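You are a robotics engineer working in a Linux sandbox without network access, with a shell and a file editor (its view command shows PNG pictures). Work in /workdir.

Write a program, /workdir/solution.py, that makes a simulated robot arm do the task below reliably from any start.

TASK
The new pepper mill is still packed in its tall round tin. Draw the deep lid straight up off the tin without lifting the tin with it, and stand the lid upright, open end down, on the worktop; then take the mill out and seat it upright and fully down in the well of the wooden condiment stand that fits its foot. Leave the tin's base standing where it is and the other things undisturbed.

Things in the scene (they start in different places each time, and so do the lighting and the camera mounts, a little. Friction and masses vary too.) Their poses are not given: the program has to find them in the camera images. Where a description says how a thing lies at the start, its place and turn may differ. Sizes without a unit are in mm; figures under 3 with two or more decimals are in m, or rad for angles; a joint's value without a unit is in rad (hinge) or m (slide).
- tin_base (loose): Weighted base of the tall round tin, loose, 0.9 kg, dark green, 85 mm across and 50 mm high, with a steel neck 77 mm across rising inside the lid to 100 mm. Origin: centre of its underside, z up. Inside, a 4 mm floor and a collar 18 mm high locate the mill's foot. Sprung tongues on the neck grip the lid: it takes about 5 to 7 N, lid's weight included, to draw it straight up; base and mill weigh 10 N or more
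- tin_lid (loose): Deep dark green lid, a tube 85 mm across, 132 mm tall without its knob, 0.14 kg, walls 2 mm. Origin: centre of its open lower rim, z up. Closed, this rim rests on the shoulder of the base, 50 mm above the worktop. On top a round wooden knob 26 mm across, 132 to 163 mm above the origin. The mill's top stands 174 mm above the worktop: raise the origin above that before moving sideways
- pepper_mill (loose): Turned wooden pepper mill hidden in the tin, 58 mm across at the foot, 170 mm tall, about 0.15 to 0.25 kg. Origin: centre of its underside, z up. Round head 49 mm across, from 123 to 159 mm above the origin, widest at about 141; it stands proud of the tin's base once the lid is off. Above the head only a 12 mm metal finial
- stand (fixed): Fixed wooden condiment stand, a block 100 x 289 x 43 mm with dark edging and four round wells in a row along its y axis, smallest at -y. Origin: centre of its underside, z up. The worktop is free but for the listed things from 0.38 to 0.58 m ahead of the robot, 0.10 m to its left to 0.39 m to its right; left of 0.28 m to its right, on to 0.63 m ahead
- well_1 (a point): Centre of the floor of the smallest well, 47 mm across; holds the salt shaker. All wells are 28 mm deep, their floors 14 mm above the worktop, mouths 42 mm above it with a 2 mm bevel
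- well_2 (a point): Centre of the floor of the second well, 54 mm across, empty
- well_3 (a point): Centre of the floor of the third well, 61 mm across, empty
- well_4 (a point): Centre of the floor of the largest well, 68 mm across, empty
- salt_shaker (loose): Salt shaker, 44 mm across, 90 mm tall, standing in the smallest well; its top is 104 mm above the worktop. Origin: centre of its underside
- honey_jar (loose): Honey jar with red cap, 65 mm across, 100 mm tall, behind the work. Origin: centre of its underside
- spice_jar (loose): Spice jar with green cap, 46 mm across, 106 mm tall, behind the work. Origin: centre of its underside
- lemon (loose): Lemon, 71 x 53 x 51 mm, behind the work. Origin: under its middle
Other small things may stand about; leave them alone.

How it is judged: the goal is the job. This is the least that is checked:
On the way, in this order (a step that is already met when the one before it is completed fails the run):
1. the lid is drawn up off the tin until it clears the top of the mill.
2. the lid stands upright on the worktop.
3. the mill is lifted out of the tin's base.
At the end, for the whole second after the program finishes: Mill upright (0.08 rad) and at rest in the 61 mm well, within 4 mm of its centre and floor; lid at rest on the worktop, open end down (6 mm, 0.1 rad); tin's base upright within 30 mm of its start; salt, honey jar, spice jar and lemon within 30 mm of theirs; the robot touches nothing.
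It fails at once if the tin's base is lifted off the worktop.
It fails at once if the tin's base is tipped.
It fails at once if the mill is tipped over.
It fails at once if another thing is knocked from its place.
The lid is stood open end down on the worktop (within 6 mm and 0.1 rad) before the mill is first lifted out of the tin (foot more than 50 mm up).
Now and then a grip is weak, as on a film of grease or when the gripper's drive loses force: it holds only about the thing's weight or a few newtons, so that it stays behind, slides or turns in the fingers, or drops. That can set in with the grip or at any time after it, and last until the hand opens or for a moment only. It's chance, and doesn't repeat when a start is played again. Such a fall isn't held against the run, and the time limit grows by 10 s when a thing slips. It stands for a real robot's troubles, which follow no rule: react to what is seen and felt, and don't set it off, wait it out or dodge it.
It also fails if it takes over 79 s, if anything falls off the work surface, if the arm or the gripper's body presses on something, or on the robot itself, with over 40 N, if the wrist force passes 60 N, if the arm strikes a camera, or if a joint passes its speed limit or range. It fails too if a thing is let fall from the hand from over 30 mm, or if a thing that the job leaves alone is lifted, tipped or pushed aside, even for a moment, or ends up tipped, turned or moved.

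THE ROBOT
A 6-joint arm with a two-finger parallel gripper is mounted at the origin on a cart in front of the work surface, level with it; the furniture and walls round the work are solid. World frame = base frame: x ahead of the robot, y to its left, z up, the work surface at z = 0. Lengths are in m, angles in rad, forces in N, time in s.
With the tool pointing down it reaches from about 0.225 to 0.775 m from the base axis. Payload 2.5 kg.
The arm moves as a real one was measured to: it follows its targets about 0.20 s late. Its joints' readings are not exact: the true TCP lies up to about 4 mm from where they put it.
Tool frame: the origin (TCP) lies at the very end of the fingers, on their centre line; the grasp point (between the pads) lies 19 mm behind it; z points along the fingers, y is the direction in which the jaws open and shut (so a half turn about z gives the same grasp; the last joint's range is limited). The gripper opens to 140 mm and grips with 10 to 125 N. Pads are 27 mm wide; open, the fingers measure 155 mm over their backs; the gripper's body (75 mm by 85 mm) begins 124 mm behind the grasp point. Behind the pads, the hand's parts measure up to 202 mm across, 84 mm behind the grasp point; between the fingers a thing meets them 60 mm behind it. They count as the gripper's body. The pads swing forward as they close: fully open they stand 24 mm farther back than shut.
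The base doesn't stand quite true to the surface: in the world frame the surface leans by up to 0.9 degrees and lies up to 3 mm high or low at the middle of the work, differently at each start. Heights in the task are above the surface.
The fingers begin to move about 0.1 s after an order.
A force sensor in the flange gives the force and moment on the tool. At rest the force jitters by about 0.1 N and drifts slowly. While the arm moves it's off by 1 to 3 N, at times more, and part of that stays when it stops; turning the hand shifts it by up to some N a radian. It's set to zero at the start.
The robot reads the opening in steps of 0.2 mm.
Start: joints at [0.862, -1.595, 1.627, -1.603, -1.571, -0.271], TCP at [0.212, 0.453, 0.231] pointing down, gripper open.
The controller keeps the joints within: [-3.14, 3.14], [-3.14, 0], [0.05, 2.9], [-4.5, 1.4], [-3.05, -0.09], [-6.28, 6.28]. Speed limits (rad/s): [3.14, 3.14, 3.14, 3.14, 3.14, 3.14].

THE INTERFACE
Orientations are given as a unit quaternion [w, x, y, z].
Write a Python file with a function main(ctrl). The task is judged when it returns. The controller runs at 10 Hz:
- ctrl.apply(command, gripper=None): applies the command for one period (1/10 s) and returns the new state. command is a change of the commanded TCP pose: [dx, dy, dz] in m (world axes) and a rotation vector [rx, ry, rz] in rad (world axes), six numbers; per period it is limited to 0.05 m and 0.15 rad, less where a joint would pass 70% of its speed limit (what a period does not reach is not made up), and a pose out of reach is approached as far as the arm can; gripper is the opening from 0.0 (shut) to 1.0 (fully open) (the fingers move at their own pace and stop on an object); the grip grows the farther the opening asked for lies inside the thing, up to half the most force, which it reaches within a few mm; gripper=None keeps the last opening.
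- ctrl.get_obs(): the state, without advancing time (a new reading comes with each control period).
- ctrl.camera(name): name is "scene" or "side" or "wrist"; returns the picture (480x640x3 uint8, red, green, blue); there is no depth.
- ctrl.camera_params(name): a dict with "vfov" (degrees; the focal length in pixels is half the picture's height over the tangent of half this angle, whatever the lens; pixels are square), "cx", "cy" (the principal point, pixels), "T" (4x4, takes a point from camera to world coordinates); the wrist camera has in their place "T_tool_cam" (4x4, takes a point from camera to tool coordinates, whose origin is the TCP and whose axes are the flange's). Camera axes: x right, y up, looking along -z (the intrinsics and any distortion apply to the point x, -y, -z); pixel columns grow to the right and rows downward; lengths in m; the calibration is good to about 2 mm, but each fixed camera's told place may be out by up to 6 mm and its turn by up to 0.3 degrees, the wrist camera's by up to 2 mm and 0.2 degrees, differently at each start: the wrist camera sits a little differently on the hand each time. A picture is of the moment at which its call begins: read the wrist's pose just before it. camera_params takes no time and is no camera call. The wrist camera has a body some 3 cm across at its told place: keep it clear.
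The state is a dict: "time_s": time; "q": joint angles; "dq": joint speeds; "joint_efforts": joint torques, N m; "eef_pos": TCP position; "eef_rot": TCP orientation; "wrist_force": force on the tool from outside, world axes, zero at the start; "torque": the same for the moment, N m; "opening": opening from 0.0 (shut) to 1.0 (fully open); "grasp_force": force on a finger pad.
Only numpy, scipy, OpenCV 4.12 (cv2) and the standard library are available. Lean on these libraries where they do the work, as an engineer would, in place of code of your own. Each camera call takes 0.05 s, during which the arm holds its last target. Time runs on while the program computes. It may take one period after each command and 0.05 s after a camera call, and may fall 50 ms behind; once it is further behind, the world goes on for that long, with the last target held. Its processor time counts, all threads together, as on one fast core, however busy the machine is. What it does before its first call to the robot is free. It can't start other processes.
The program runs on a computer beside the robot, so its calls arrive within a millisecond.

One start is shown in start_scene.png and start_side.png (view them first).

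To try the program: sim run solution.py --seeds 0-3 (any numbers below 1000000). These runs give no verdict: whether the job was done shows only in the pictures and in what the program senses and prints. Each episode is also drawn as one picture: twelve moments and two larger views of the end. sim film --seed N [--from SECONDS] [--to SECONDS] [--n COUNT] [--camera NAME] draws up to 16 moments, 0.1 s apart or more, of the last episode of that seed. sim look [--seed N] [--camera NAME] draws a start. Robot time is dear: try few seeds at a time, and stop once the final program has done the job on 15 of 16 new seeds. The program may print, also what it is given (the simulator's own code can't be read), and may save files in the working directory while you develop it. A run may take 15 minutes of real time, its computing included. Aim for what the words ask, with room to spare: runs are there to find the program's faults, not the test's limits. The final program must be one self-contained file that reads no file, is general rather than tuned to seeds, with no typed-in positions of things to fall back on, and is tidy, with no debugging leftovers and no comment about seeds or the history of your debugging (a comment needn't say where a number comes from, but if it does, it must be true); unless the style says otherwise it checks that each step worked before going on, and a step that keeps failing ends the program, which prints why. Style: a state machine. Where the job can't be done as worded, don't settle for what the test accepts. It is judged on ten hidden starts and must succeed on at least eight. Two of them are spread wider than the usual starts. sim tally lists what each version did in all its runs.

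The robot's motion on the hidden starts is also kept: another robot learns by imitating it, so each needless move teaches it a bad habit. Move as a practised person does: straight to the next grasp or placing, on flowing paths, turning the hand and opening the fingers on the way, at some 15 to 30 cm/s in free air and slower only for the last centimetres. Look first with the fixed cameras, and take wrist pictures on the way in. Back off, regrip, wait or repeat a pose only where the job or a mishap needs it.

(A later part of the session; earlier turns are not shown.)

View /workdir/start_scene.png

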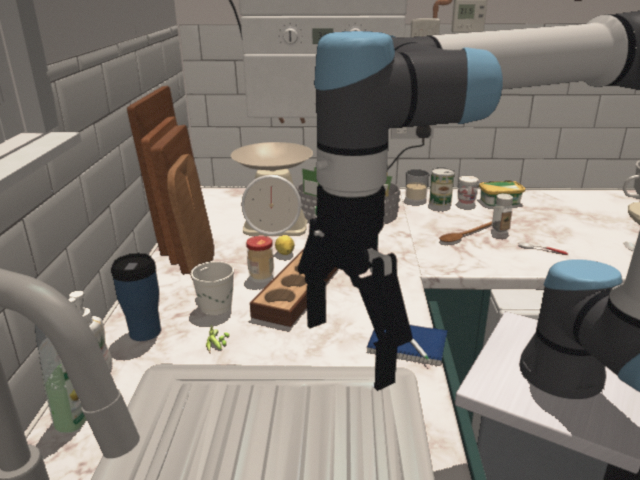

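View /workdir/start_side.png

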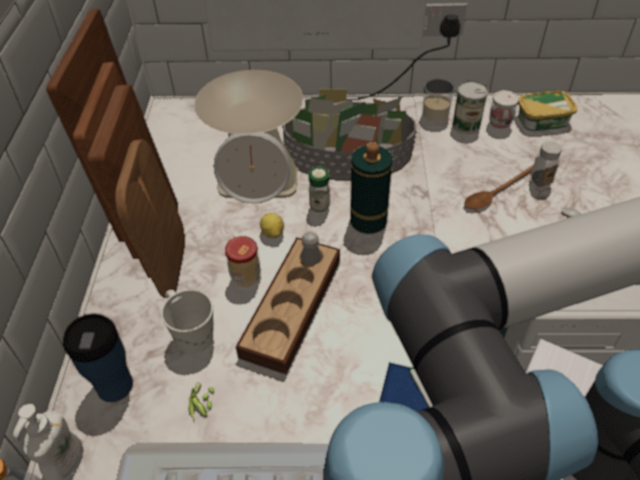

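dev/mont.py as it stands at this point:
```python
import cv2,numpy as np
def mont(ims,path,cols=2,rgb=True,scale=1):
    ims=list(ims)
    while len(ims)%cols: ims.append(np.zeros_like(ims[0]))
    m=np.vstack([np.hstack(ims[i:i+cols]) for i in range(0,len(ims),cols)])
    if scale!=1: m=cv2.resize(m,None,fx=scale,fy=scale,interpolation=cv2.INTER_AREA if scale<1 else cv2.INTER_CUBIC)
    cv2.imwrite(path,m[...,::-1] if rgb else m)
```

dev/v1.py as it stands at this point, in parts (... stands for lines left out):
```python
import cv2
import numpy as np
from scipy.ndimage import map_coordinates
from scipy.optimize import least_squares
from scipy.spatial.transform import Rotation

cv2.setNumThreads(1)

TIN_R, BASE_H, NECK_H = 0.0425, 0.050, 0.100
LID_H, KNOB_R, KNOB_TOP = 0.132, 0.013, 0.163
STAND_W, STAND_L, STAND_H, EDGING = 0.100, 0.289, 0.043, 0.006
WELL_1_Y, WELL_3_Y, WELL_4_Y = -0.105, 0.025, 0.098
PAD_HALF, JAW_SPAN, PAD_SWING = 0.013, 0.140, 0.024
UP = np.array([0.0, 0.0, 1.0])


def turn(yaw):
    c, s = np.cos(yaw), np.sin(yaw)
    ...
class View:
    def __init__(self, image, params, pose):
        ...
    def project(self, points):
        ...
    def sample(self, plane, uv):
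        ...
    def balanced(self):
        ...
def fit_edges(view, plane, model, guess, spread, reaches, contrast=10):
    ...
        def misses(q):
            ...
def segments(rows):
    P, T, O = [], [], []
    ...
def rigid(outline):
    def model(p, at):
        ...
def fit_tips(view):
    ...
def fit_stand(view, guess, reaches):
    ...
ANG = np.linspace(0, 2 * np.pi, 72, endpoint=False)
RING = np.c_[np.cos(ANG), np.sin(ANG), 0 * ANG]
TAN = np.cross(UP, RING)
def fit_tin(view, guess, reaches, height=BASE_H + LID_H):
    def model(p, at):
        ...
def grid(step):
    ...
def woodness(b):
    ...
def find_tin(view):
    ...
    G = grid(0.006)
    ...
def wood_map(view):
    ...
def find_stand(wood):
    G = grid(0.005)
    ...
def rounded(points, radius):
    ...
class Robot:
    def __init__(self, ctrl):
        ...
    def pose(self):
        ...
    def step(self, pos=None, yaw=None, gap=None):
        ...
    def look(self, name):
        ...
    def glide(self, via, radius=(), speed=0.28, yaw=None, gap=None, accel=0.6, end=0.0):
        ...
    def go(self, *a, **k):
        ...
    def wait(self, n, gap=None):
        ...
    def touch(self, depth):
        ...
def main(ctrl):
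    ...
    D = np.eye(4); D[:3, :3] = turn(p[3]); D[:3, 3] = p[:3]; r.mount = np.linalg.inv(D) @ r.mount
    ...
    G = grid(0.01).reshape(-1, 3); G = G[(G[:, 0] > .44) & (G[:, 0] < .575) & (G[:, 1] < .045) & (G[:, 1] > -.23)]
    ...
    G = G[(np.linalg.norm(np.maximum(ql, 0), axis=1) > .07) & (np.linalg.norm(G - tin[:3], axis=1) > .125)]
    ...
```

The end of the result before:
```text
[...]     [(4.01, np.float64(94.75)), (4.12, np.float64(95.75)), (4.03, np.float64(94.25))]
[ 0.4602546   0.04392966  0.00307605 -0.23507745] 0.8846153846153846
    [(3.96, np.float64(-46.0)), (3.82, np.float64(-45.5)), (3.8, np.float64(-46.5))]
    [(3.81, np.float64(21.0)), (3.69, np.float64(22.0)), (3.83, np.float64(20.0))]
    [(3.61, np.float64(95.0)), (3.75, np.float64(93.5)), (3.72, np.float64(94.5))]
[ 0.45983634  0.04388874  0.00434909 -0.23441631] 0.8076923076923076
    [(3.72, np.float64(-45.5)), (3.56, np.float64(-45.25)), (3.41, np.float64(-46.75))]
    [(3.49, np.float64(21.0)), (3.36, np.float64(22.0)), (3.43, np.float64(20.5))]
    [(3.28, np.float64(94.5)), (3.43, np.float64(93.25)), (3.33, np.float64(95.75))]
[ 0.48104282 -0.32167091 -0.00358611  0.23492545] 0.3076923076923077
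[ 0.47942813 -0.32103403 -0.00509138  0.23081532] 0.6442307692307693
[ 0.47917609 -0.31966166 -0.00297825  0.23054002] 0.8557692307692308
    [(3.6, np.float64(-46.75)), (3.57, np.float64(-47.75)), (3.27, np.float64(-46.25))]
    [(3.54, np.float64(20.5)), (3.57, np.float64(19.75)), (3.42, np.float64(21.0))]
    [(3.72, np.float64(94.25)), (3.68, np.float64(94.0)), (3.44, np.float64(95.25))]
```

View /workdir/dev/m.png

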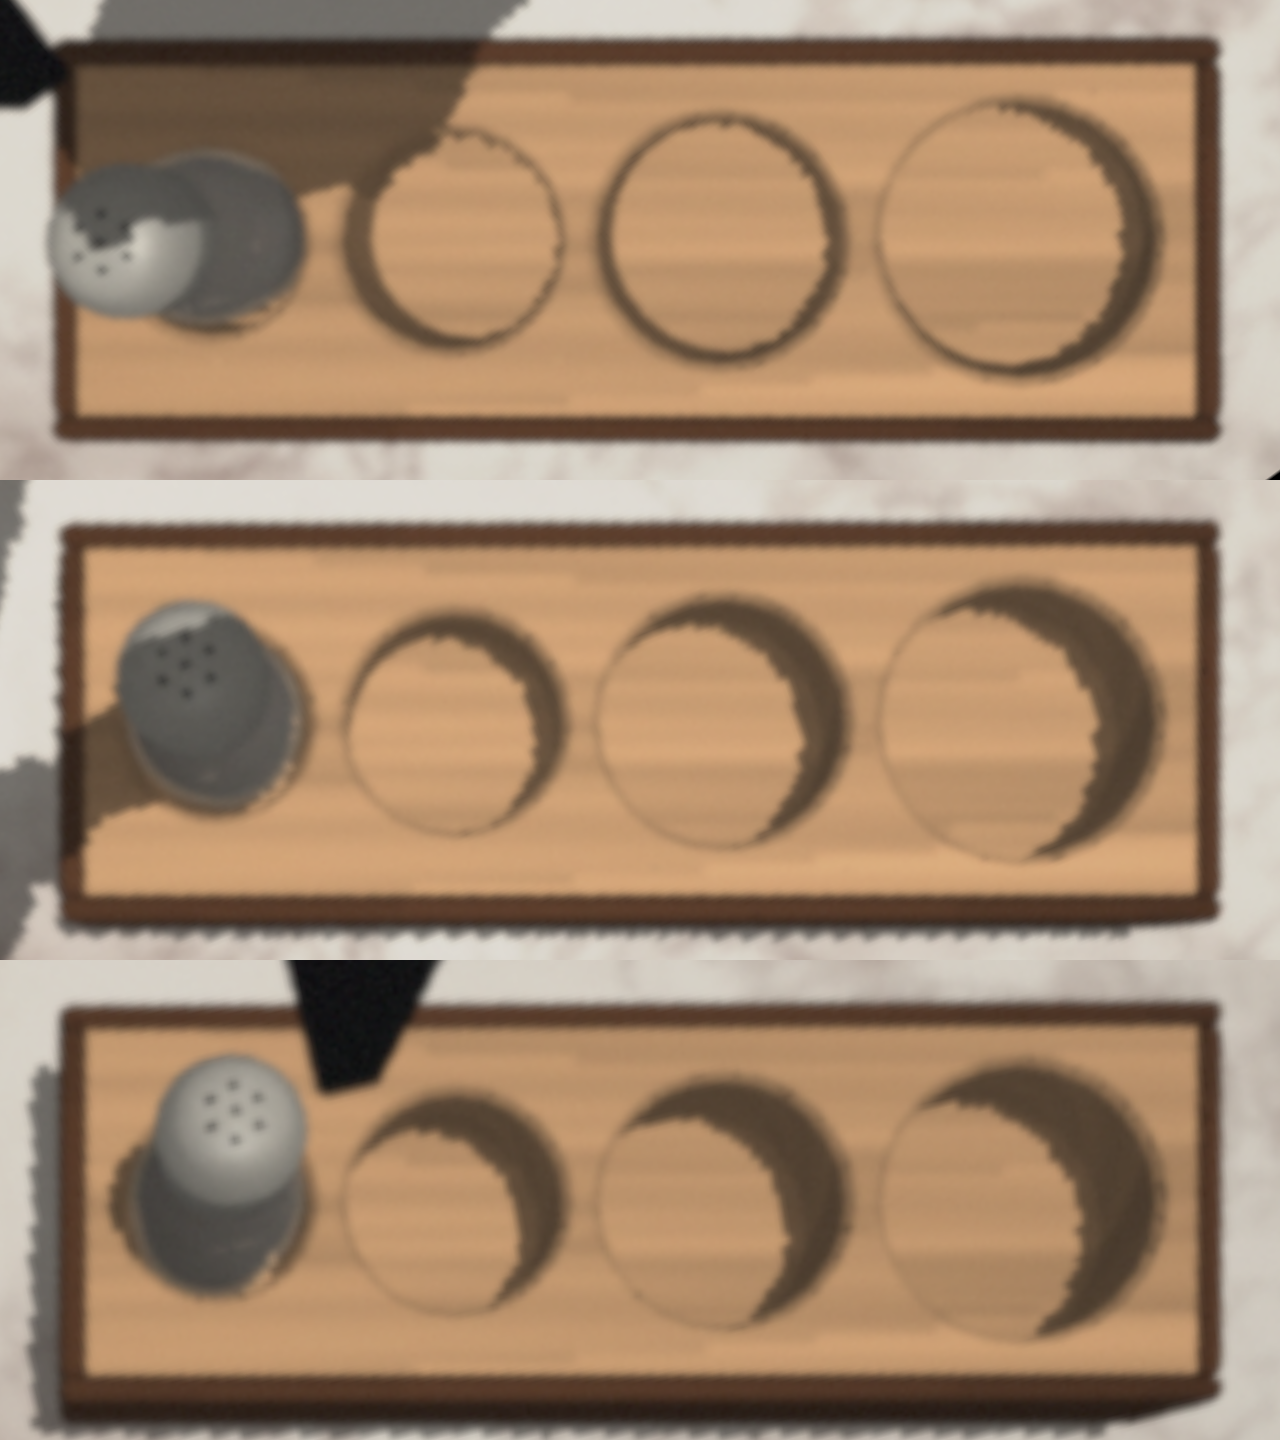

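```bash
cd /workdir; sed -i 's/-0.105, 0.025, 0.098/-0.105, 0.021, 0.0945/' dev/v1.py; cat dev/v1.py dev/rec.py > dev/run.py; sim run dev/run.py --seeds 0-1
cat > dev/show.py <<'E'
import pickle,glob,sys,numpy as np
from mont import *
np.set_printoptions(precision=1,suppress=True,linewidth=170,floatmode='fixed')
def load(k):
    fs=sorted(glob.glob('/workdir/dev/log/r_*.pkl'))
    f=fs[int(k)] if len(k)<5 else [x for x in fs if k in x][0]
    return pickle.load(open(f,'rb'))
if __name__=='__main__':
    P,L,S=load(sys.argv[1]); a,b=float(sys.argv[3]),float(sys.argv[4])
    if sys.argv[2]=='log':
        for c,g,o in L:
            if a<=o['time_s']<=b: print('%.2f'%o['time_s'],c[:3]*1000,o['eef_pos']*1000,'F',o['wrist_force'],'M',o['torque']*10,'gap %.1f'%(o['opening']*140),'%.0f'%o['grasp_force'])
    else:
        ims=[]
        for n,o,im in S:
            if a<=o['time_s']<=b and (len(sys.argv)<7 or n==sys.argv[6]):
                im=im.copy();cv2.putText(im,'%.2f'%o['time_s'],(5,25),0,.8,(255,0,0),2);ims.append(im)
        ims=ims[::int(sys.argv[5])]
        mont(ims,'/workdir/dev/m.png',3 if len(ims)<=9 else 4,scale=1 if len(ims)<=9 else .75)
E
```

```text
seed 0: ran (20.5 s, 0.05 s of it while the program computed)
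  peaks (forces smoothed over 0.04 s; joint_speed as a share of its limit): {'wrist_N': 22.94, 'joint_speed': 0.24}
  printed:
    tips [-0.0017  0.     -0.0018 -0.0043] 0.9807692307692307
    [ 0.496 -0.21   0.   ] 0.8059498
    0.23185728288339047 tin [ 0.4997 -0.2109 -0.0025 -0.0047 -0.0035] 0.875
    0.17585728288339042 tin [ 0.4994 -0.2104 -0.0029 -0.0039 -0.0067] 1.0
    0.11985728288339037 tin [ 0.4992 -0.2098 -0.0028 -0.0039 -0.0084] 0.9305555555555556
    0.06385728288339032 tin [ 0.4989 -0.2094 -0.0025 -0.0051 -0.0093] 0.9583333333333334
    stand [0.46   0.08   0.     2.8798] 0.6501918435096741 [np.float32(0.898838), np.float32(0.8055795)]
    [ 0.4726  0.0889 -0.0042  2.9047] 0.6153846153846154
    spot [ 0.56 -0.1   0.  ]
    touch [ 0.5602 -0.1002  0.1379] 13.065199360943048
    0.47207471247266164 (array([ 0.4697,  0.0875, -0.0021,  2.9055]), np.float64(0.18269230769230768))
    0.4420747124726616 (array([ 0.4707,  0.0933, -0.0026,  2.9084]), np.float64(0.21153846153846154))
    0.39807471247266163 (array([ 0.4702,  0.0902, -0.0028,  2.909 ]), np.float64(0.25))
    0.35407471247266165 (array([ 0.4706,  0.0902, -0.0035,  2.9066]), np.float64(0.3557692307692307))
    0.3100747124726616 (array([ 0.4699,  0.0863, -0.004 ,  2.9063]), np.float64(0.4807692307692307))
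    0.2660747124726617 (array([ 0.4703,  0.0859, -0.0039,  2.9063]), np.float64(0.5673076923076923))
    0.22207471247266164 (array([ 0.4712,  0.0879, -0.0037,  2.9058]), np.float64(0.6250000000000001))
    0.1780747124726616 (array([ 0.472 ,  0.0899, -0.0036,  2.9052]), np.float64(0.5673076923076923))
    0.13407471247266156 (array([ 0.4729,  0.0921, -0.0036,  2.9049]), np.float64(0.5))
    0.09007471247266152 (array([ 0.4719,  0.0869, -0.0037,  2.9048]), np.float64(0.5))
    0.04607471247266148 (array([ 0.4727,  0.0897, -0.0033,  2.9036]), np.float64(0.4423076923076923))
    0.011047207768629497 (array([ 0.4726,  0.0894, -0.0032,  2.9039]), np.float64(0.4230769230769231))
    1.970306459747606e-05 (array([ 0.4729,  0.0902, -0.0022,  2.9041]), np.float64(0.4230769230769231))
    touch [0.4677 0.0685 0.1637] 5.586022962639192
    dev/log/r_213930212.pkl
seed 1: ran (22.85 s)
  peaks (forces smoothed over 0.04 s; joint_speed as a share of its limit): {'wrist_N': 25.44, 'joint_speed': 0.21}
  printed:
    tips [-0.0015 -0.0019 -0.0012 -0.0037] 1.0
    [ 0.532 -0.054  0.   ] 0.9223679
    0.22224350767052636 tin [ 0.536  -0.0513 -0.0036  0.0062 -0.0008] 0.9861111111111112
    0.1662435076705263 tin [ 0.5357 -0.0508 -0.0034  0.0065 -0.0018] 0.9861111111111112
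    0.11024350767052626 tin [ 0.5354 -0.0505 -0.003   0.0065 -0.0016] 0.9722222222222223
    0.054243507670526214 tin [ 0.5349 -0.0504 -0.0028  0.0077 -0.0021] 0.9861111111111112
    stand [ 0.475  -0.315   0.      0.1745] 0.7599919438362122 [np.float32(0.35507768), np.float32(1.0)]
    [ 0.4803 -0.3225 -0.0049  0.2281] 0.41346153846153844
    spot [0.44 0.04 0.  ]
    touch [0.4404 0.0399 0.1357] 19.55331729270732
    0.4501658176590107 (array([ 0.4785, -0.3235, -0.0037,  0.2288]), np.float64(0.14423076923076922))
    0.42016581765901073 (array([ 0.4785, -0.3231, -0.0036,  0.2277]), np.float64(0.17307692307692307))
    0.3761658176590107 (array([ 0.4787, -0.3231, -0.004 ,  0.2286]), np.float64(0.25))
    0.33216581765901065 (array([ 0.4787, -0.3229, -0.0048,  0.228 ]), np.float64(0.3557692307692308))
    0.2881658176590107 (array([ 0.4787, -0.3227, -0.0055,  0.2281]), np.float64(0.49999999999999994))
    0.24416581765901071 (array([ 0.4789, -0.3221, -0.005 ,  0.2276]), np.float64(0.5576923076923077))
    0.2001658176590107 (array([ 0.479 , -0.3218, -0.0051,  0.2271]), np.float64(0.6153846153846154))
    0.15616581765901066 (array([ 0.4795, -0.3241, -0.0055,  0.2267]), np.float64(0.6826923076923077))
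    0.11216581765901062 (array([ 0.4797, -0.3214, -0.0017,  0.229 ]), np.float64(0.7115384615384616))
    0.06816581765901059 (array([ 0.4797, -0.3211, -0.001 ,  0.2283]), np.float64(0.7980769230769231))
    0.02562882949339923 (array([ 0.4795, -0.321 , -0.0007,  0.2268]), np.float64(0.8173076923076923))
    0.002554853162176629 (array([ 0.4793, -0.3211, -0.0005,  0.2274]), np.float64(0.7980769230769231))
    0.0 (array([ 0.4792, -0.3212, -0.0003,  0.2268]), np.float64(0.6730769230769231))
    touch [ 0.4756 -0.302   0.1349] 7.052961443391162
    dev/log/r_213934434.pkl
seed 0 drawn, picture: /workdir/pics/film_5_0.png
seed 1 drawn, picture: /workdir/pics/film_5_1.png
2 run
```

View /workdir/pics/film_5_1.png

```bash
cd /workdir/dev; python3 show.py 1 log 3.3 30; python3 show.py 1 im 3.5 30 2 wrist
```

View /workdir/dev/m.png

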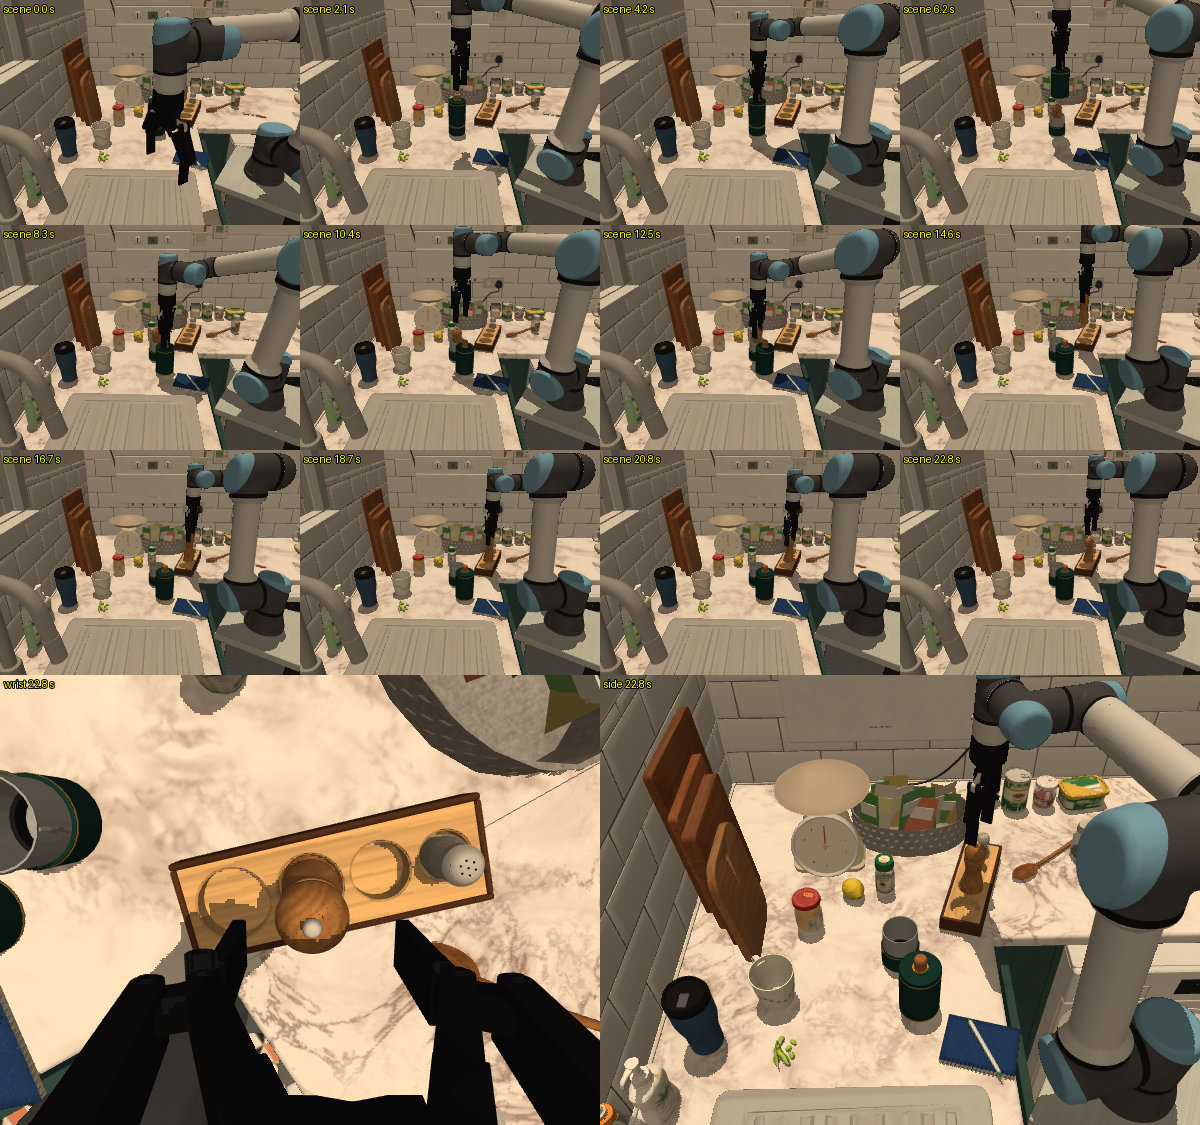

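```text
3.30 [536.4 -50.8 184.2] [536.4 -50.7 191.5] F [-6.8 -0.6 -0.6] M [-0.1  0.2 -0.4] gap 65.1 0
3.40 [536.4 -50.8 184.2] [536.4 -50.7 187.1] F [-6.4 -0.5  0.2] M [-0.2  0.2 -0.4] gap 65.1 0
3.50 [536.4 -50.8 184.2] [536.4 -50.8 185.3] F [-6.3 -0.1 -0.2] M [-0.2  0.3 -0.4] gap 65.1 0
3.65 [536.4 -50.8 184.2] [536.4 -50.8 184.5] F [-6.3 -0.2 -0.1] M [-0.1  0.3 -0.3] gap 65.1 0
3.80 [536.4 -50.8 184.2] [536.7 -50.4 184.6] F [-5.7 -6.5  3.8] M [-11.8  -0.5  -0.2] gap 30.2 0
3.90 [536.4 -50.8 184.2] [536.8 -50.9 185.1] F [-7.3 -0.1 10.2] M [ 0.9  3.9 -0.3] gap 23.1 63
4.00 [536.4 -50.8 184.2] [536.8 -50.9 185.1] F [-7.1  0.0 10.3] M [ 1.1  3.9 -0.2] gap 23.1 63
4.10 [536.4 -50.8 184.2] [536.8 -50.9 185.1] F [-7.3 -0.1 10.0] M [ 1.1  3.8 -0.3] gap 23.1 63
4.25 [536.4 -50.8 190.2] [536.7 -50.9 185.3] F [-5.6 -0.8  1.2] M [-1.2 -2.5 -0.3] gap 23.1 62
4.35 [536.4 -50.8 196.2] [536.2 -50.8 187.1] F [-6.3 -0.5 -3.3] M [-1.7 -1.5 -0.3] gap 22.9 62
4.45 [536.4 -50.8 202.2] [536.3 -50.8 191.6] F [-6.2 -1.0 -3.2] M [-1.6 -1.4 -0.3] gap 22.9 62
4.55 [536.4 -50.8 208.2] [536.3 -50.8 197.1] F [-5.6 -0.5 -3.0] M [-1.4 -1.4 -0.3] gap 22.9 62
4.65 [536.4 -50.8 214.2] [536.3 -50.8 202.9] F [-5.7 -1.2 -2.9] M [-1.5 -1.5 -0.2] gap 22.9 62
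4.75 [536.4 -50.8 220.2] [536.3 -50.8 208.9] F [-5.7 -0.4 -2.9] M [-1.3 -1.8 -0.3] gap 22.9 62
4.85 [536.4 -50.8 226.2] [536.3 -50.8 214.9] F [-5.5 -0.6 -2.9] M [-1.2 -2.0 -0.4] gap 22.9 62
4.95 [536.4 -50.8 232.2] [536.4 -50.8 220.8] F [-6.1 -1.1 -3.2] M [-1.1 -1.8 -0.4] gap 22.9 62
5.05 [536.4 -50.8 238.2] [536.4 -50.8 227.0] F [-6.6 -0.4 -1.5] M [-0.2 -0.8 -0.3] gap 22.9 62
5.15 [536.4 -50.8 239.2] [536.4 -50.8 232.7] F [-6.3 -0.4 -0.8] M [-0.2  0.2 -0.3] gap 22.9 62
5.25 [536.4 -50.8 245.2] [536.4 -50.8 236.7] F [-6.6 -0.1 -2.2] M [-0.1  0.4 -0.3] gap 22.9 62
5.40 [536.4 -50.8 257.2] [536.3 -50.8 242.9] F [-6.5 -0.8 -2.3] M [-0.1  0.2 -0.3] gap 22.9 62
5.50 [536.4 -50.8 275.2] [536.3 -50.7 250.3] F [-6.5 -0.8 -2.6] M [-0.1  0.4 -0.4] gap 22.9 62
5.60 [536.4 -50.8 297.2] [536.5 -50.8 263.2] F [-6.8  0.2 -2.8] M [-0.1  0.3 -0.4] gap 22.9 62
5.70 [536.4 -50.8 319.2] [536.7 -50.9 280.9] F [-6.7 -0.7 -2.5] M [-0.1  0.2 -0.3] gap 22.9 62
5.80 [533.4 -48.0 340.7] [536.8 -50.8 301.3] F [-5.9 -0.6 -2.0] M [-0.5 -0.2 -0.4] gap 22.9 62
5.95 [522.1 -37.3 355.6] [534.5 -48.6 329.1] F [-6.3 -1.0 -1.7] M [-1.3 -0.9 -0.3] gap 22.9 62
6.05 [506.5 -22.6 359.2] [528.4 -42.9 342.7] F [-5.0 -1.7 -0.3] M [-1.5 -1.2 -0.3] gap 22.9 62
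6.15 [490.4  -7.5 359.2] [517.3 -32.4 352.0] F [-5.6 -0.7 -0.8] M [-0.8 -0.5 -0.4] gap 22.9 62
6.25 [474.4   7.6 359.2] [503.3 -19.1 356.5] F [-6.1 -0.0 -0.5] M [-0.3 -0.1 -0.4] gap 22.9 62
6.35 [458.8  22.3 355.2] [488.0  -4.6 358.2] F [-6.6 -0.8 -1.4] M [-0.2  0.2 -0.5] gap 22.9 62
6.50 [446.2  34.1 342.0] [467.5  14.7 356.1] F [-6.2 -0.9 -0.6] M [-0.1  0.5 -0.5] gap 22.9 62
6.60 [440.7  39.4 321.6] [456.7  24.8 349.0] F [-6.7  0.0 -0.5] M [ 0.6  1.0 -0.4] gap 22.9 62
6.70 [440.0  40.0 299.7] [448.3  32.7 335.2] F [-7.9 -1.1 -0.1] M [ 0.9  1.3 -0.4] gap 22.9 62
6.80 [440.0  40.0 277.7] [443.8  37.0 316.7] F [-7.1  0.4 -1.9] M [ 0.5  1.0 -0.2] gap 22.9 62
6.90 [440.0  40.0 255.7] [441.9  38.8 295.9] F [-6.5 -0.3 -1.5] M [ 0.1  0.6 -0.3] gap 22.9 62
7.05 [440.0  40.0 233.7] [440.7  39.7 267.1] F [-5.9 -0.5 -1.4] M [-0.1  0.4 -0.3] gap 22.9 62
7.15 [440.0  40.0 211.7] [440.7  39.8 249.4] F [-6.5  0.6 -0.7] M [-0.1  0.4 -0.2] gap 22.9 62
7.25 [440.0  40.0 189.7] [440.7  39.8 229.3] F [-6.7 -0.6 -1.2] M [-0.1  0.2 -0.3] gap 22.9 62
7.35 [440.0  40.0 168.1] [440.7  39.8 208.0] F [-7.3 -1.0 -1.0] M [-0.1  0.2 -0.4] gap 22.9 62
7.45 [440.0  40.0 152.5] [440.7  39.8 186.7] F [-6.1 -0.3 -0.9] M [-0.1  0.2 -0.4] gap 22.9 62
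7.60 [440.0  40.0 142.9] [440.2  39.9 162.1] F [-6.4 -0.3 -1.9] M [-0.0  0.2 -0.4] gap 22.9 62
7.70 [440.0  40.0 139.3] [440.1  40.0 151.8] F [-6.4 -0.7 -1.5] M [-0.1  0.2 -0.4] gap 22.9 62
7.80 [440.0  40.0 139.2] [439.9  40.0 144.8] F [-6.7 -0.5 -1.1] M [-0.2  0.2 -0.4] gap 22.9 62
7.90 [440.0  40.0 139.2] [439.9  40.0 141.4] F [-6.4 -0.5 -1.4] M [-0.1  0.2 -0.5] gap 22.9 62
8.00 [440.0  40.0 139.2] [439.9  40.0 139.9] F [-6.2 -0.4 -0.9] M [-0.1  0.2 -0.3] gap 22.9 62
8.10 [440.0  40.0 138.2] [439.9  40.0 139.4] F [-6.3 -0.5 -0.8] M [-0.1  0.1 -0.3] gap 22.9 62
8.20 [440.0  40.0 137.2] [439.9  40.0 138.7] F [-6.1 -0.1 -1.1] M [-0.1  0.2 -0.4] gap 22.9 62
8.30 [440.0  40.0 136.2] [439.9  40.0 137.9] F [-6.5 -0.4 -0.8] M [-0.2  0.2 -0.3] gap 22.9 62
8.40 [440.0  40.0 135.2] [439.9  40.0 137.0] F [-6.2 -0.4 -0.9] M [-0.2  0.2 -0.3] gap 22.9 62
8.50 [440.0  40.0 134.2] [439.9  40.0 136.0] F [-6.8 -0.4  2.3] M [-0.9  1.7 -0.4] gap 22.9 63
8.60 [440.0  40.0 133.2] [440.4  39.9 135.7] F [-10.7   0.2  18.7] M [ 3.1 16.3 -0.4] gap 22.9 67
8.70 [440.0  40.0 135.7] [440.7  39.9 135.6] F [-12.2   0.3  26.0] M [ 5.0 22.7 -0.5] gap 23.1 69
8.80 [440.0  40.0 135.7] [440.6  39.9 135.8] F [-8.2 -0.5 11.7] M [ 1.7  7.4 -0.4] gap 22.9 66
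8.90 [440.0  40.0 135.7] [440.0  40.0 135.4] F [-6.5 -0.3  0.5] M [-0.1  0.2 -0.5] gap 45.4 0
9.00 [440.0  40.0 135.7] [440.0  40.0 135.6] F [-6.5 -0.5  0.6] M [-0.1  0.2 -0.4] gap 70.2 0
9.10 [440.0  40.0 135.7] [440.0  40.0 135.7] F [-6.6 -0.3  0.2] M [-0.1  0.2 -0.3] gap 80.0 0
9.25 [440.0  40.0 141.7] [439.9  40.0 136.0] F [-6.2 -0.2 -0.2] M [-0.1  0.2 -0.4] gap 80.0 0
9.40 [440.0  40.0 153.7] [439.9  40.0 140.2] F [-6.6 -0.3 -1.2] M [-0.1  0.3 -0.3] gap 80.0 0
9.50 [440.0  40.0 171.7] [439.9  40.0 147.2] F [-6.4 -0.3 -1.3] M [-0.2  0.2 -0.4] gap 80.0 0
9.65 [440.1  39.9 193.7] [440.2  39.9 164.5] F [-6.1 -0.7 -0.9] M [-0.1  0.2 -0.4] gap 80.0 0
9.75 [444.3  36.0 214.7] [440.5  39.6 179.4] F [-6.8 -0.0 -0.1] M [ 0.4  0.7 -0.2] gap 80.0 0
9.90 [456.8  24.2 227.6] [444.0  36.7 204.1] F [-7.3  0.2 -0.0] M [ 0.9  1.3 -0.4] gap 80.0 0
10.00 [472.6   9.2 230.0] [450.7  30.4 216.5] F [-6.7  0.8  0.5] M [ 0.8  1.3 -0.4] gap 80.0 0
10.15 [488.6  -5.9 230.0] [466.2  15.7 226.6] F [-6.7  0.0  1.0] M [ 0.4  0.8 -0.3] gap 80.0 0
10.25 [504.6 -21.0 230.0] [478.0   4.6 229.0] F [-6.7  0.1  0.6] M [ 0.4  0.8 -0.3] gap 80.0 0
10.40 [520.3 -35.9 227.1] [496.9 -13.3 229.8] F [-6.4 -0.0 -0.0] M [ 0.1  0.5 -0.4] gap 80.0 0
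10.50 [532.3 -47.2 213.3] [509.3 -24.9 228.2] F [-6.0 -0.3  0.7] M [-0.0  0.3 -0.3] gap 80.0 0
10.65 [535.9 -50.6 192.1] [525.5 -40.4 217.6] F [-5.9 -0.8  0.9] M [-0.8 -0.5 -0.2] gap 80.0 0
10.75 [535.9 -50.6 170.1] [531.6 -46.2 204.7] F [-6.0 -0.5  0.6] M [-0.8 -0.5 -0.4] gap 80.0 0
10.90 [535.9 -50.6 149.3] [535.1 -49.7 180.2] F [-6.3 -0.3  1.0] M [-0.4  0.1 -0.3] gap 80.0 0
11.00 [535.9 -50.6 134.6] [536.0 -50.4 164.3] F [-6.3 -1.2  0.2] M [-0.2  0.1 -0.4] gap 80.0 0
11.15 [535.9 -50.6 125.9] [536.0 -50.6 143.2] F [-6.1 -0.6 -0.5] M [-0.2  0.1 -0.5] gap 80.0 0
11.25 [535.9 -50.6 123.2] [536.0 -50.7 134.1] F [-6.1 -0.3 -0.1] M [-0.1  0.2 -0.4] gap 80.0 0
11.40 [535.9 -50.6 123.2] [535.9 -50.6 126.2] F [-6.1 -0.4 -0.1] M [-0.1  0.2 -0.4] gap 80.0 0
11.50 [535.9 -50.6 123.2] [535.9 -50.6 124.3] F [-6.3 -0.5  0.1] M [-0.2  0.2 -0.4] gap 80.0 0
11.60 [535.9 -50.6 123.2] [535.9 -50.6 123.6] F [-6.3 -0.3  0.2] M [-0.1  0.1 -0.4] gap 80.0 0
11.70 [535.9 -50.6 123.2] [535.9 -50.6 123.4] F [-6.4 -0.7  0.2] M [-0.2  0.2 -0.3] gap 80.0 0
11.85 [535.9 -50.6 123.2] [535.9 -50.6 123.3] F [-6.3 -0.6  0.2] M [-0.1  0.2 -0.4] gap 80.0 0
11.95 [535.9 -50.6 123.2] [535.9 -50.6 123.2] F [-6.5 -0.6  0.1] M [-0.1  0.1 -0.4] gap 57.7 0
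12.05 [535.9 -50.6 123.2] [536.2 -50.8 123.7] F [-6.7 -0.5  5.3] M [-0.6  1.3 -0.6] gap 45.2 61
12.15 [535.9 -50.6 123.2] [536.2 -50.7 123.7] F [-6.6 -0.4  5.3] M [-0.5  1.1 -0.7] gap 45.2 61
12.25 [535.9 -50.6 123.2] [536.2 -50.8 123.7] F [-6.3 -0.4  5.4] M [-0.5  1.0 -0.5] gap 45.2 61
12.35 [535.9 -50.6 123.2] [536.2 -50.8 123.7] F [-6.4 -0.6  5.5] M [-0.5  0.9 -0.5] gap 45.2 61
12.50 [535.9 -50.6 129.2] [536.0 -50.8 123.8] F [-6.1 -0.9 -1.2] M [-2.0 -0.3 -0.5] gap 45.0 62
12.65 [535.9 -50.6 141.2] [535.7 -50.6 127.5] F [-6.4 -0.1 -2.5] M [-0.2  0.4 -0.3] gap 45.0 62
12.75 [535.9 -50.6 159.2] [535.6 -50.6 134.4] F [-7.1 -0.9 -2.9] M [-0.1  0.4 -0.4] gap 45.0 62
12.90 [535.9 -50.6 181.2] [536.0 -50.7 151.8] F [-5.4 -0.0 -3.1] M [-0.1  0.4 -0.4] gap 45.0 62
13.00 [535.9 -50.6 203.2] [536.0 -50.7 166.7] F [-6.5 -1.2 -2.3] M [-0.1  0.3 -0.4] gap 45.0 62
13.15 [535.9 -50.6 225.2] [536.3 -50.8 192.5] F [-6.7  0.0 -2.1] M [-0.1  0.3 -0.4] gap 45.0 62
13.25 [535.3 -53.2 246.9] [536.2 -50.9 209.5] F [-5.5  0.6 -2.4] M [ 0.3  0.3 -0.3] gap 45.0 62
13.40 [531.1 -70.5 258.0] [535.8 -53.4 235.5] F [-6.1  0.6 -1.8] M [ 2.0 -0.2 -0.4] gap 45.0 62
13.50 [526.0 -91.9 258.2] [533.7 -61.9 247.2] F [-6.5  1.0 -1.1] M [ 1.9 -0.3 -0.3] gap 45.0 62
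13.65 [ 520.9 -113.3  258.2] [528.6 -82.9 255.4] F [-5.6  0.5 -2.0] M [ 0.9  0.0 -0.3] gap 45.0 62
13.75 [ 515.7 -134.7  258.2] [524.7 -98.8 257.1] F [-5.6  0.1 -1.7] M [ 0.7  0.1 -0.3] gap 45.0 62
13.90 [ 510.6 -156.1  258.2] [ 518.5 -124.3  257.8] F [-6.0  0.2 -2.1] M [ 0.4  0.0 -0.2] gap 45.0 62
14.00 [ 505.5 -177.5  258.2] [ 514.6 -141.0  258.0] F [-6.2  0.0 -2.0] M [ 0.7  0.1 -0.3] gap 45.0 62
14.15 [ 500.3 -198.8  258.2] [ 508.3 -167.0  258.0] F [-5.6  0.1 -1.8] M [ 0.4  0.2 -0.4] gap 45.0 62
14.25 [ 495.2 -220.2  258.2] [ 504.3 -183.8  258.1] F [-6.4 -0.3 -0.9] M [ 0.5  0.2 -0.3] gap 45.0 62
14.40 [ 490.0 -241.6  258.2] [ 498.0 -209.7  258.0] F [-6.3  0.4 -1.6] M [ 0.3  0.1 -0.3] gap 45.0 62
14.50 [ 484.9 -263.0  258.2] [ 494.1 -226.5  258.0] F [-6.6  1.2 -3.1] M [ 0.5  0.0 -0.2] gap 45.0 62
14.65 [ 479.9 -283.9  254.2] [ 487.8 -252.5  257.8] F [-6.2 -0.3 -1.7] M [ 0.2  0.2 -0.4] gap 45.0 62
14.75 [ 476.4 -298.4  238.8] [ 484.0 -268.8  255.6] F [-6.1 -0.5 -1.3] M [-0.4  0.4 -0.3] gap 45.0 62
14.90 [ 475.5 -302.0  217.3] [ 478.9 -289.6  243.6] F [-6.5 -1.3 -0.9] M [-1.6  0.6 -0.3] gap 45.0 62
15.00 [ 475.5 -302.0  196.7] [ 477.2 -296.9  230.2] F [-6.2 -1.6 -0.7] M [-1.4  0.6 -0.4] gap 45.0 62
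15.15 [ 475.5 -302.0  182.2] [ 476.0 -300.9  206.5] F [-6.7 -1.1 -2.3] M [-0.6  0.4 -0.4] gap 45.0 62
15.25 [ 475.5 -302.0  173.6] [ 475.8 -301.7  193.7] F [-6.5 -0.4 -2.6] M [-0.4  0.3 -0.4] gap 45.0 62
15.40 [ 475.5 -302.0  171.1] [ 475.5 -301.9  179.3] F [-6.1 -0.3 -2.3] M [-0.3  0.3 -0.4] gap 45.0 62
15.50 [ 475.5 -302.0  171.1] [ 475.4 -301.9  174.5] F [-6.2 -0.6 -2.5] M [-0.2  0.2 -0.4] gap 45.0 62
15.65 [ 475.5 -302.0  171.1] [ 475.4 -301.9  171.7] F [-6.5 -0.5 -2.3] M [-0.2  0.2 -0.4] gap 45.0 62
15.75 [ 475.5 -302.0  171.1] [ 475.4 -301.9  171.2] F [-6.8 -0.3 -2.2] M [-0.2  0.1 -0.3] gap 45.0 62
15.85 [ 475.5 -302.0  171.1] [ 475.4 -301.9  171.0] F [-6.5 -0.3 -1.8] M [-0.3  0.1 -0.4] gap 45.0 62
16.10 [ 475.5 -302.0  170.1] [ 475.5 -302.0  170.9] F [-6.6 -0.4 -1.8] M [-0.3  0.2 -0.4] gap 45.0 62
16.20 [ 475.5 -302.0  169.1] [ 475.5 -302.0  170.4] F [-7.0 -0.4 -1.9] M [-0.2  0.4 -0.3] gap 45.0 62
16.30 [ 475.5 -302.0  168.1] [ 475.4 -302.0  169.6] F [-6.6 -0.1 -1.9] M [-0.3  0.3 -0.3] gap 45.0 62
16.40 [ 475.5 -302.0  167.1] [ 475.4 -301.9  168.7] F [-6.4 -0.6 -1.9] M [-0.2  0.3 -0.4] gap 45.0 62
16.50 [ 475.5 -302.0  166.1] [ 475.4 -302.0  167.7] F [-6.5 -0.5 -1.9] M [-0.3  0.3 -0.4] gap 45.0 62
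16.60 [ 475.5 -302.0  165.1] [ 475.4 -301.9  166.7] F [-6.5 -0.3 -1.9] M [-0.2  0.1 -0.4] gap 45.0 62
16.70 [ 475.5 -302.0  164.1] [ 475.4 -302.0  165.8] F [-6.8 -0.4 -1.7] M [-0.3  0.2 -0.4] gap 45.0 62
16.80 [ 475.5 -302.0  163.1] [ 475.4 -302.0  164.8] F [-6.6 -0.5 -1.8] M [-0.3  0.2 -0.4] gap 45.0 62
16.90 [ 475.5 -302.0  162.1] [ 475.5 -301.9  163.7] F [-6.2 -0.4 -1.9] M [-0.3  0.3 -0.3] gap 45.0 62
17.00 [ 475.5 -302.0  161.1] [ 475.5 -302.0  162.8] F [-6.5 -0.4 -1.6] M [-0.3  0.3 -0.4] gap 45.0 62
17.10 [ 475.5 -302.0  160.1] [ 475.4 -301.9  161.7] F [-6.5 -0.2 -1.9] M [-0.3  0.2 -0.3] gap 45.0 62
17.20 [ 475.5 -302.0  159.1] [ 475.4 -301.9  160.8] F [-6.4 -0.2 -2.0] M [-0.2  0.3 -0.3] gap 45.0 62
17.30 [ 475.5 -302.0  158.1] [ 475.4 -302.0  159.7] F [-6.6 -0.2 -1.9] M [-0.3  0.2 -0.3] gap 45.0 62
17.40 [ 475.5 -302.0  157.1] [ 475.4 -302.0  158.8] F [-6.3 -0.5 -1.9] M [-0.2  0.2 -0.4] gap 45.0 62
17.50 [ 475.5 -302.0  156.1] [ 475.4 -302.0  157.7] F [-6.2 -0.3 -2.0] M [-0.1  0.2 -0.3] gap 45.0 62
17.60 [ 475.5 -302.0  155.1] [ 475.4 -302.0  156.8] F [-6.3 -0.4 -1.7] M [-0.2  0.2 -0.3] gap 45.0 62
17.70 [ 475.5 -302.0  154.1] [ 475.4 -301.9  155.7] F [-6.3 -0.0 -2.1] M [-0.1  0.3 -0.3] gap 45.0 62
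17.80 [ 475.5 -302.0  153.1] [ 475.4 -301.9  154.7] F [-6.7 -0.1 -1.8] M [-0.3  0.2 -0.2] gap 45.0 62
17.90 [ 475.5 -302.0  152.1] [ 475.4 -301.9  153.8] F [-6.2 -0.1 -1.9] M [-0.2  0.2 -0.4] gap 45.0 62
18.00 [ 475.5 -302.0  151.1] [ 475.4 -301.9  152.7] F [-6.5 -0.2 -1.6] M [-0.2  0.2 -0.4] gap 45.0 62
18.10 [ 475.5 -302.0  150.1] [ 475.4 -301.9  151.8] F [-6.1 -0.3 -1.8] M [-0.3  0.2 -0.4] gap 45.0 62
18.20 [ 475.5 -302.0  149.1] [ 475.5 -301.9  150.7] F [-6.2 -0.5 -1.6] M [-0.2  0.2 -0.5] gap 45.0 62
18.30 [ 475.5 -302.0  148.1] [ 475.4 -301.9  149.8] F [-6.2 -0.5 -1.8] M [-0.3  0.2 -0.3] gap 45.0 62
18.40 [ 475.5 -302.0  147.1] [ 475.4 -302.0  148.8] F [-6.1 -0.6 -1.9] M [-0.2  0.2 -0.4] gap 45.0 62
18.50 [ 475.5 -302.0  146.1] [ 475.4 -301.9  147.7] F [-6.7 -0.5 -1.6] M [-0.2  0.3 -0.3] gap 45.0 62
18.60 [ 475.5 -302.0  145.1] [ 475.4 -301.9  146.8] F [-6.6 -0.4 -1.9] M [-0.3  0.3 -0.4] gap 45.0 62
18.70 [ 475.5 -302.0  144.1] [ 475.4 -301.9  145.7] F [-6.2 -0.4 -1.7] M [-0.1  0.2 -0.4] gap 45.0 62
18.80 [ 475.5 -302.0  143.1] [ 475.4 -302.0  144.8] F [-6.2 -0.6 -2.0] M [-0.2  0.3 -0.5] gap 45.0 62
18.90 [ 475.5 -302.0  142.1] [ 475.5 -302.0  143.7] F [-6.2 -0.7 -1.6] M [-0.3  0.2 -0.4] gap 45.0 62
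19.00 [ 475.5 -302.0  141.1] [ 475.4 -302.0  142.7] F [-6.3 -0.6 -1.9] M [-0.3  0.2 -0.4] gap 45.0 62
19.10 [ 475.5 -302.0  140.1] [ 475.5 -302.0  141.8] F [-6.3 -0.4 -2.0] M [-0.3  0.2 -0.4] gap 45.0 62
19.20 [ 475.5 -302.0  139.1] [ 475.4 -302.0  140.7] F [-6.5 -0.6 -1.7] M [-0.2  0.1 -0.4] gap 45.0 62
19.30 [ 475.5 -302.0  138.1] [ 475.4 -301.9  139.8] F [-6.3 -0.6 -2.0] M [-0.3  0.3 -0.3] gap 45.0 62
19.40 [ 475.5 -302.0  137.1] [ 475.4 -301.9  138.8] F [-5.9 -0.6 -2.0] M [-0.3  0.1 -0.3] gap 45.0 62
19.50 [ 475.5 -302.0  136.1] [ 475.4 -302.0  137.8] F [-6.5 -0.5 -1.7] M [-0.2  0.2 -0.4] gap 45.0 62
19.60 [ 475.5 -302.0  135.1] [ 475.5 -302.0  136.8] F [-6.4 -0.6 -1.7] M [-0.3  0.3 -0.4] gap 45.0 62
19.70 [ 475.5 -302.0  134.1] [ 475.4 -302.0  135.8] F [-6.6 -0.8 -1.7] M [-0.3  0.3 -0.4] gap 45.0 62
19.80 [ 475.5 -302.0  133.1] [ 475.6 -302.0  134.9] F [-6.4  0.6  5.2] M [ 5.3  0.7 -0.5] gap 45.0 62
19.90 [ 475.5 -302.0  134.9] [ 475.9 -302.0  134.8] F [-7.5  2.5 11.5] M [12.4  4.0 -0.6] gap 45.0 63
20.00 [ 475.5 -302.0  134.9] [ 475.8 -302.0  134.9] F [-7.0  1.5  5.8] M [ 7.6  2.5 -0.6] gap 45.0 63
20.10 [ 475.5 -302.0  134.9] [ 475.7 -302.0  135.0] F [-6.7  0.6  2.6] M [ 4.9  1.3 -0.4] gap 45.0 62
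20.25 [ 475.5 -302.0  134.9] [ 475.6 -302.0  135.0] F [-6.4  0.1  1.6] M [ 3.2  0.6 -0.5] gap 45.0 62
20.35 [ 475.5 -302.0  134.9] [ 475.5 -302.0  134.9] F [-6.3 -0.7  0.1] M [-0.2  0.2 -0.4] gap 67.5 0
20.45 [ 475.5 -302.0  134.9] [ 475.5 -302.0  134.9] F [-6.3 -0.5 -0.2] M [-0.2  0.3 -0.4] gap 80.0 0
20.55 [ 475.5 -302.0  134.9] [ 475.5 -302.0  134.9] F [-6.4 -0.6 -0.2] M [-0.3  0.3 -0.4] gap 80.0 0
20.65 [ 475.5 -302.0  140.9] [ 475.5 -302.0  135.2] F [-6.4 -0.6 -0.6] M [-0.3  0.2 -0.4] gap 80.0 0
20.75 [ 475.5 -302.0  152.9] [ 475.4 -301.9  138.2] F [-6.6 -0.6 -1.0] M [-0.2  0.3 -0.5] gap 80.0 0
20.85 [ 475.5 -302.0  170.9] [ 475.5 -302.0  145.8] F [-6.6 -0.6 -1.4] M [-0.2  0.3 -0.4] gap 80.0 0
20.95 [ 475.5 -302.0  188.1] [ 475.6 -302.1  158.6] F [-6.4 -0.9 -1.0] M [-0.2  0.2 -0.4] gap 80.0 0
21.05 [ 475.5 -302.0  199.3] [ 475.8 -302.3  173.9] F [-6.2 -0.6  0.0] M [-0.2  0.3 -0.4] gap 80.0 0
21.15 [ 475.5 -302.0  204.5] [ 475.8 -302.4  187.6] F [-6.2 -0.3 -0.4] M [-0.2  0.2 -0.4] gap 80.0 0
21.25 [ 475.5 -302.0  204.9] [ 475.8 -302.3  197.0] F [-6.5 -0.5  0.0] M [-0.2  0.3 -0.3] gap 80.0 0
21.35 [ 475.5 -302.0  204.9] [ 475.7 -302.2  201.8] F [-6.6 -0.3  0.1] M [-0.2  0.3 -0.3] gap 80.0 0
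21.45 [ 475.5 -302.0  204.9] [ 475.6 -302.1  203.8] F [-6.4 -0.4  0.1] M [-0.2  0.3 -0.3] gap 80.0 0
```

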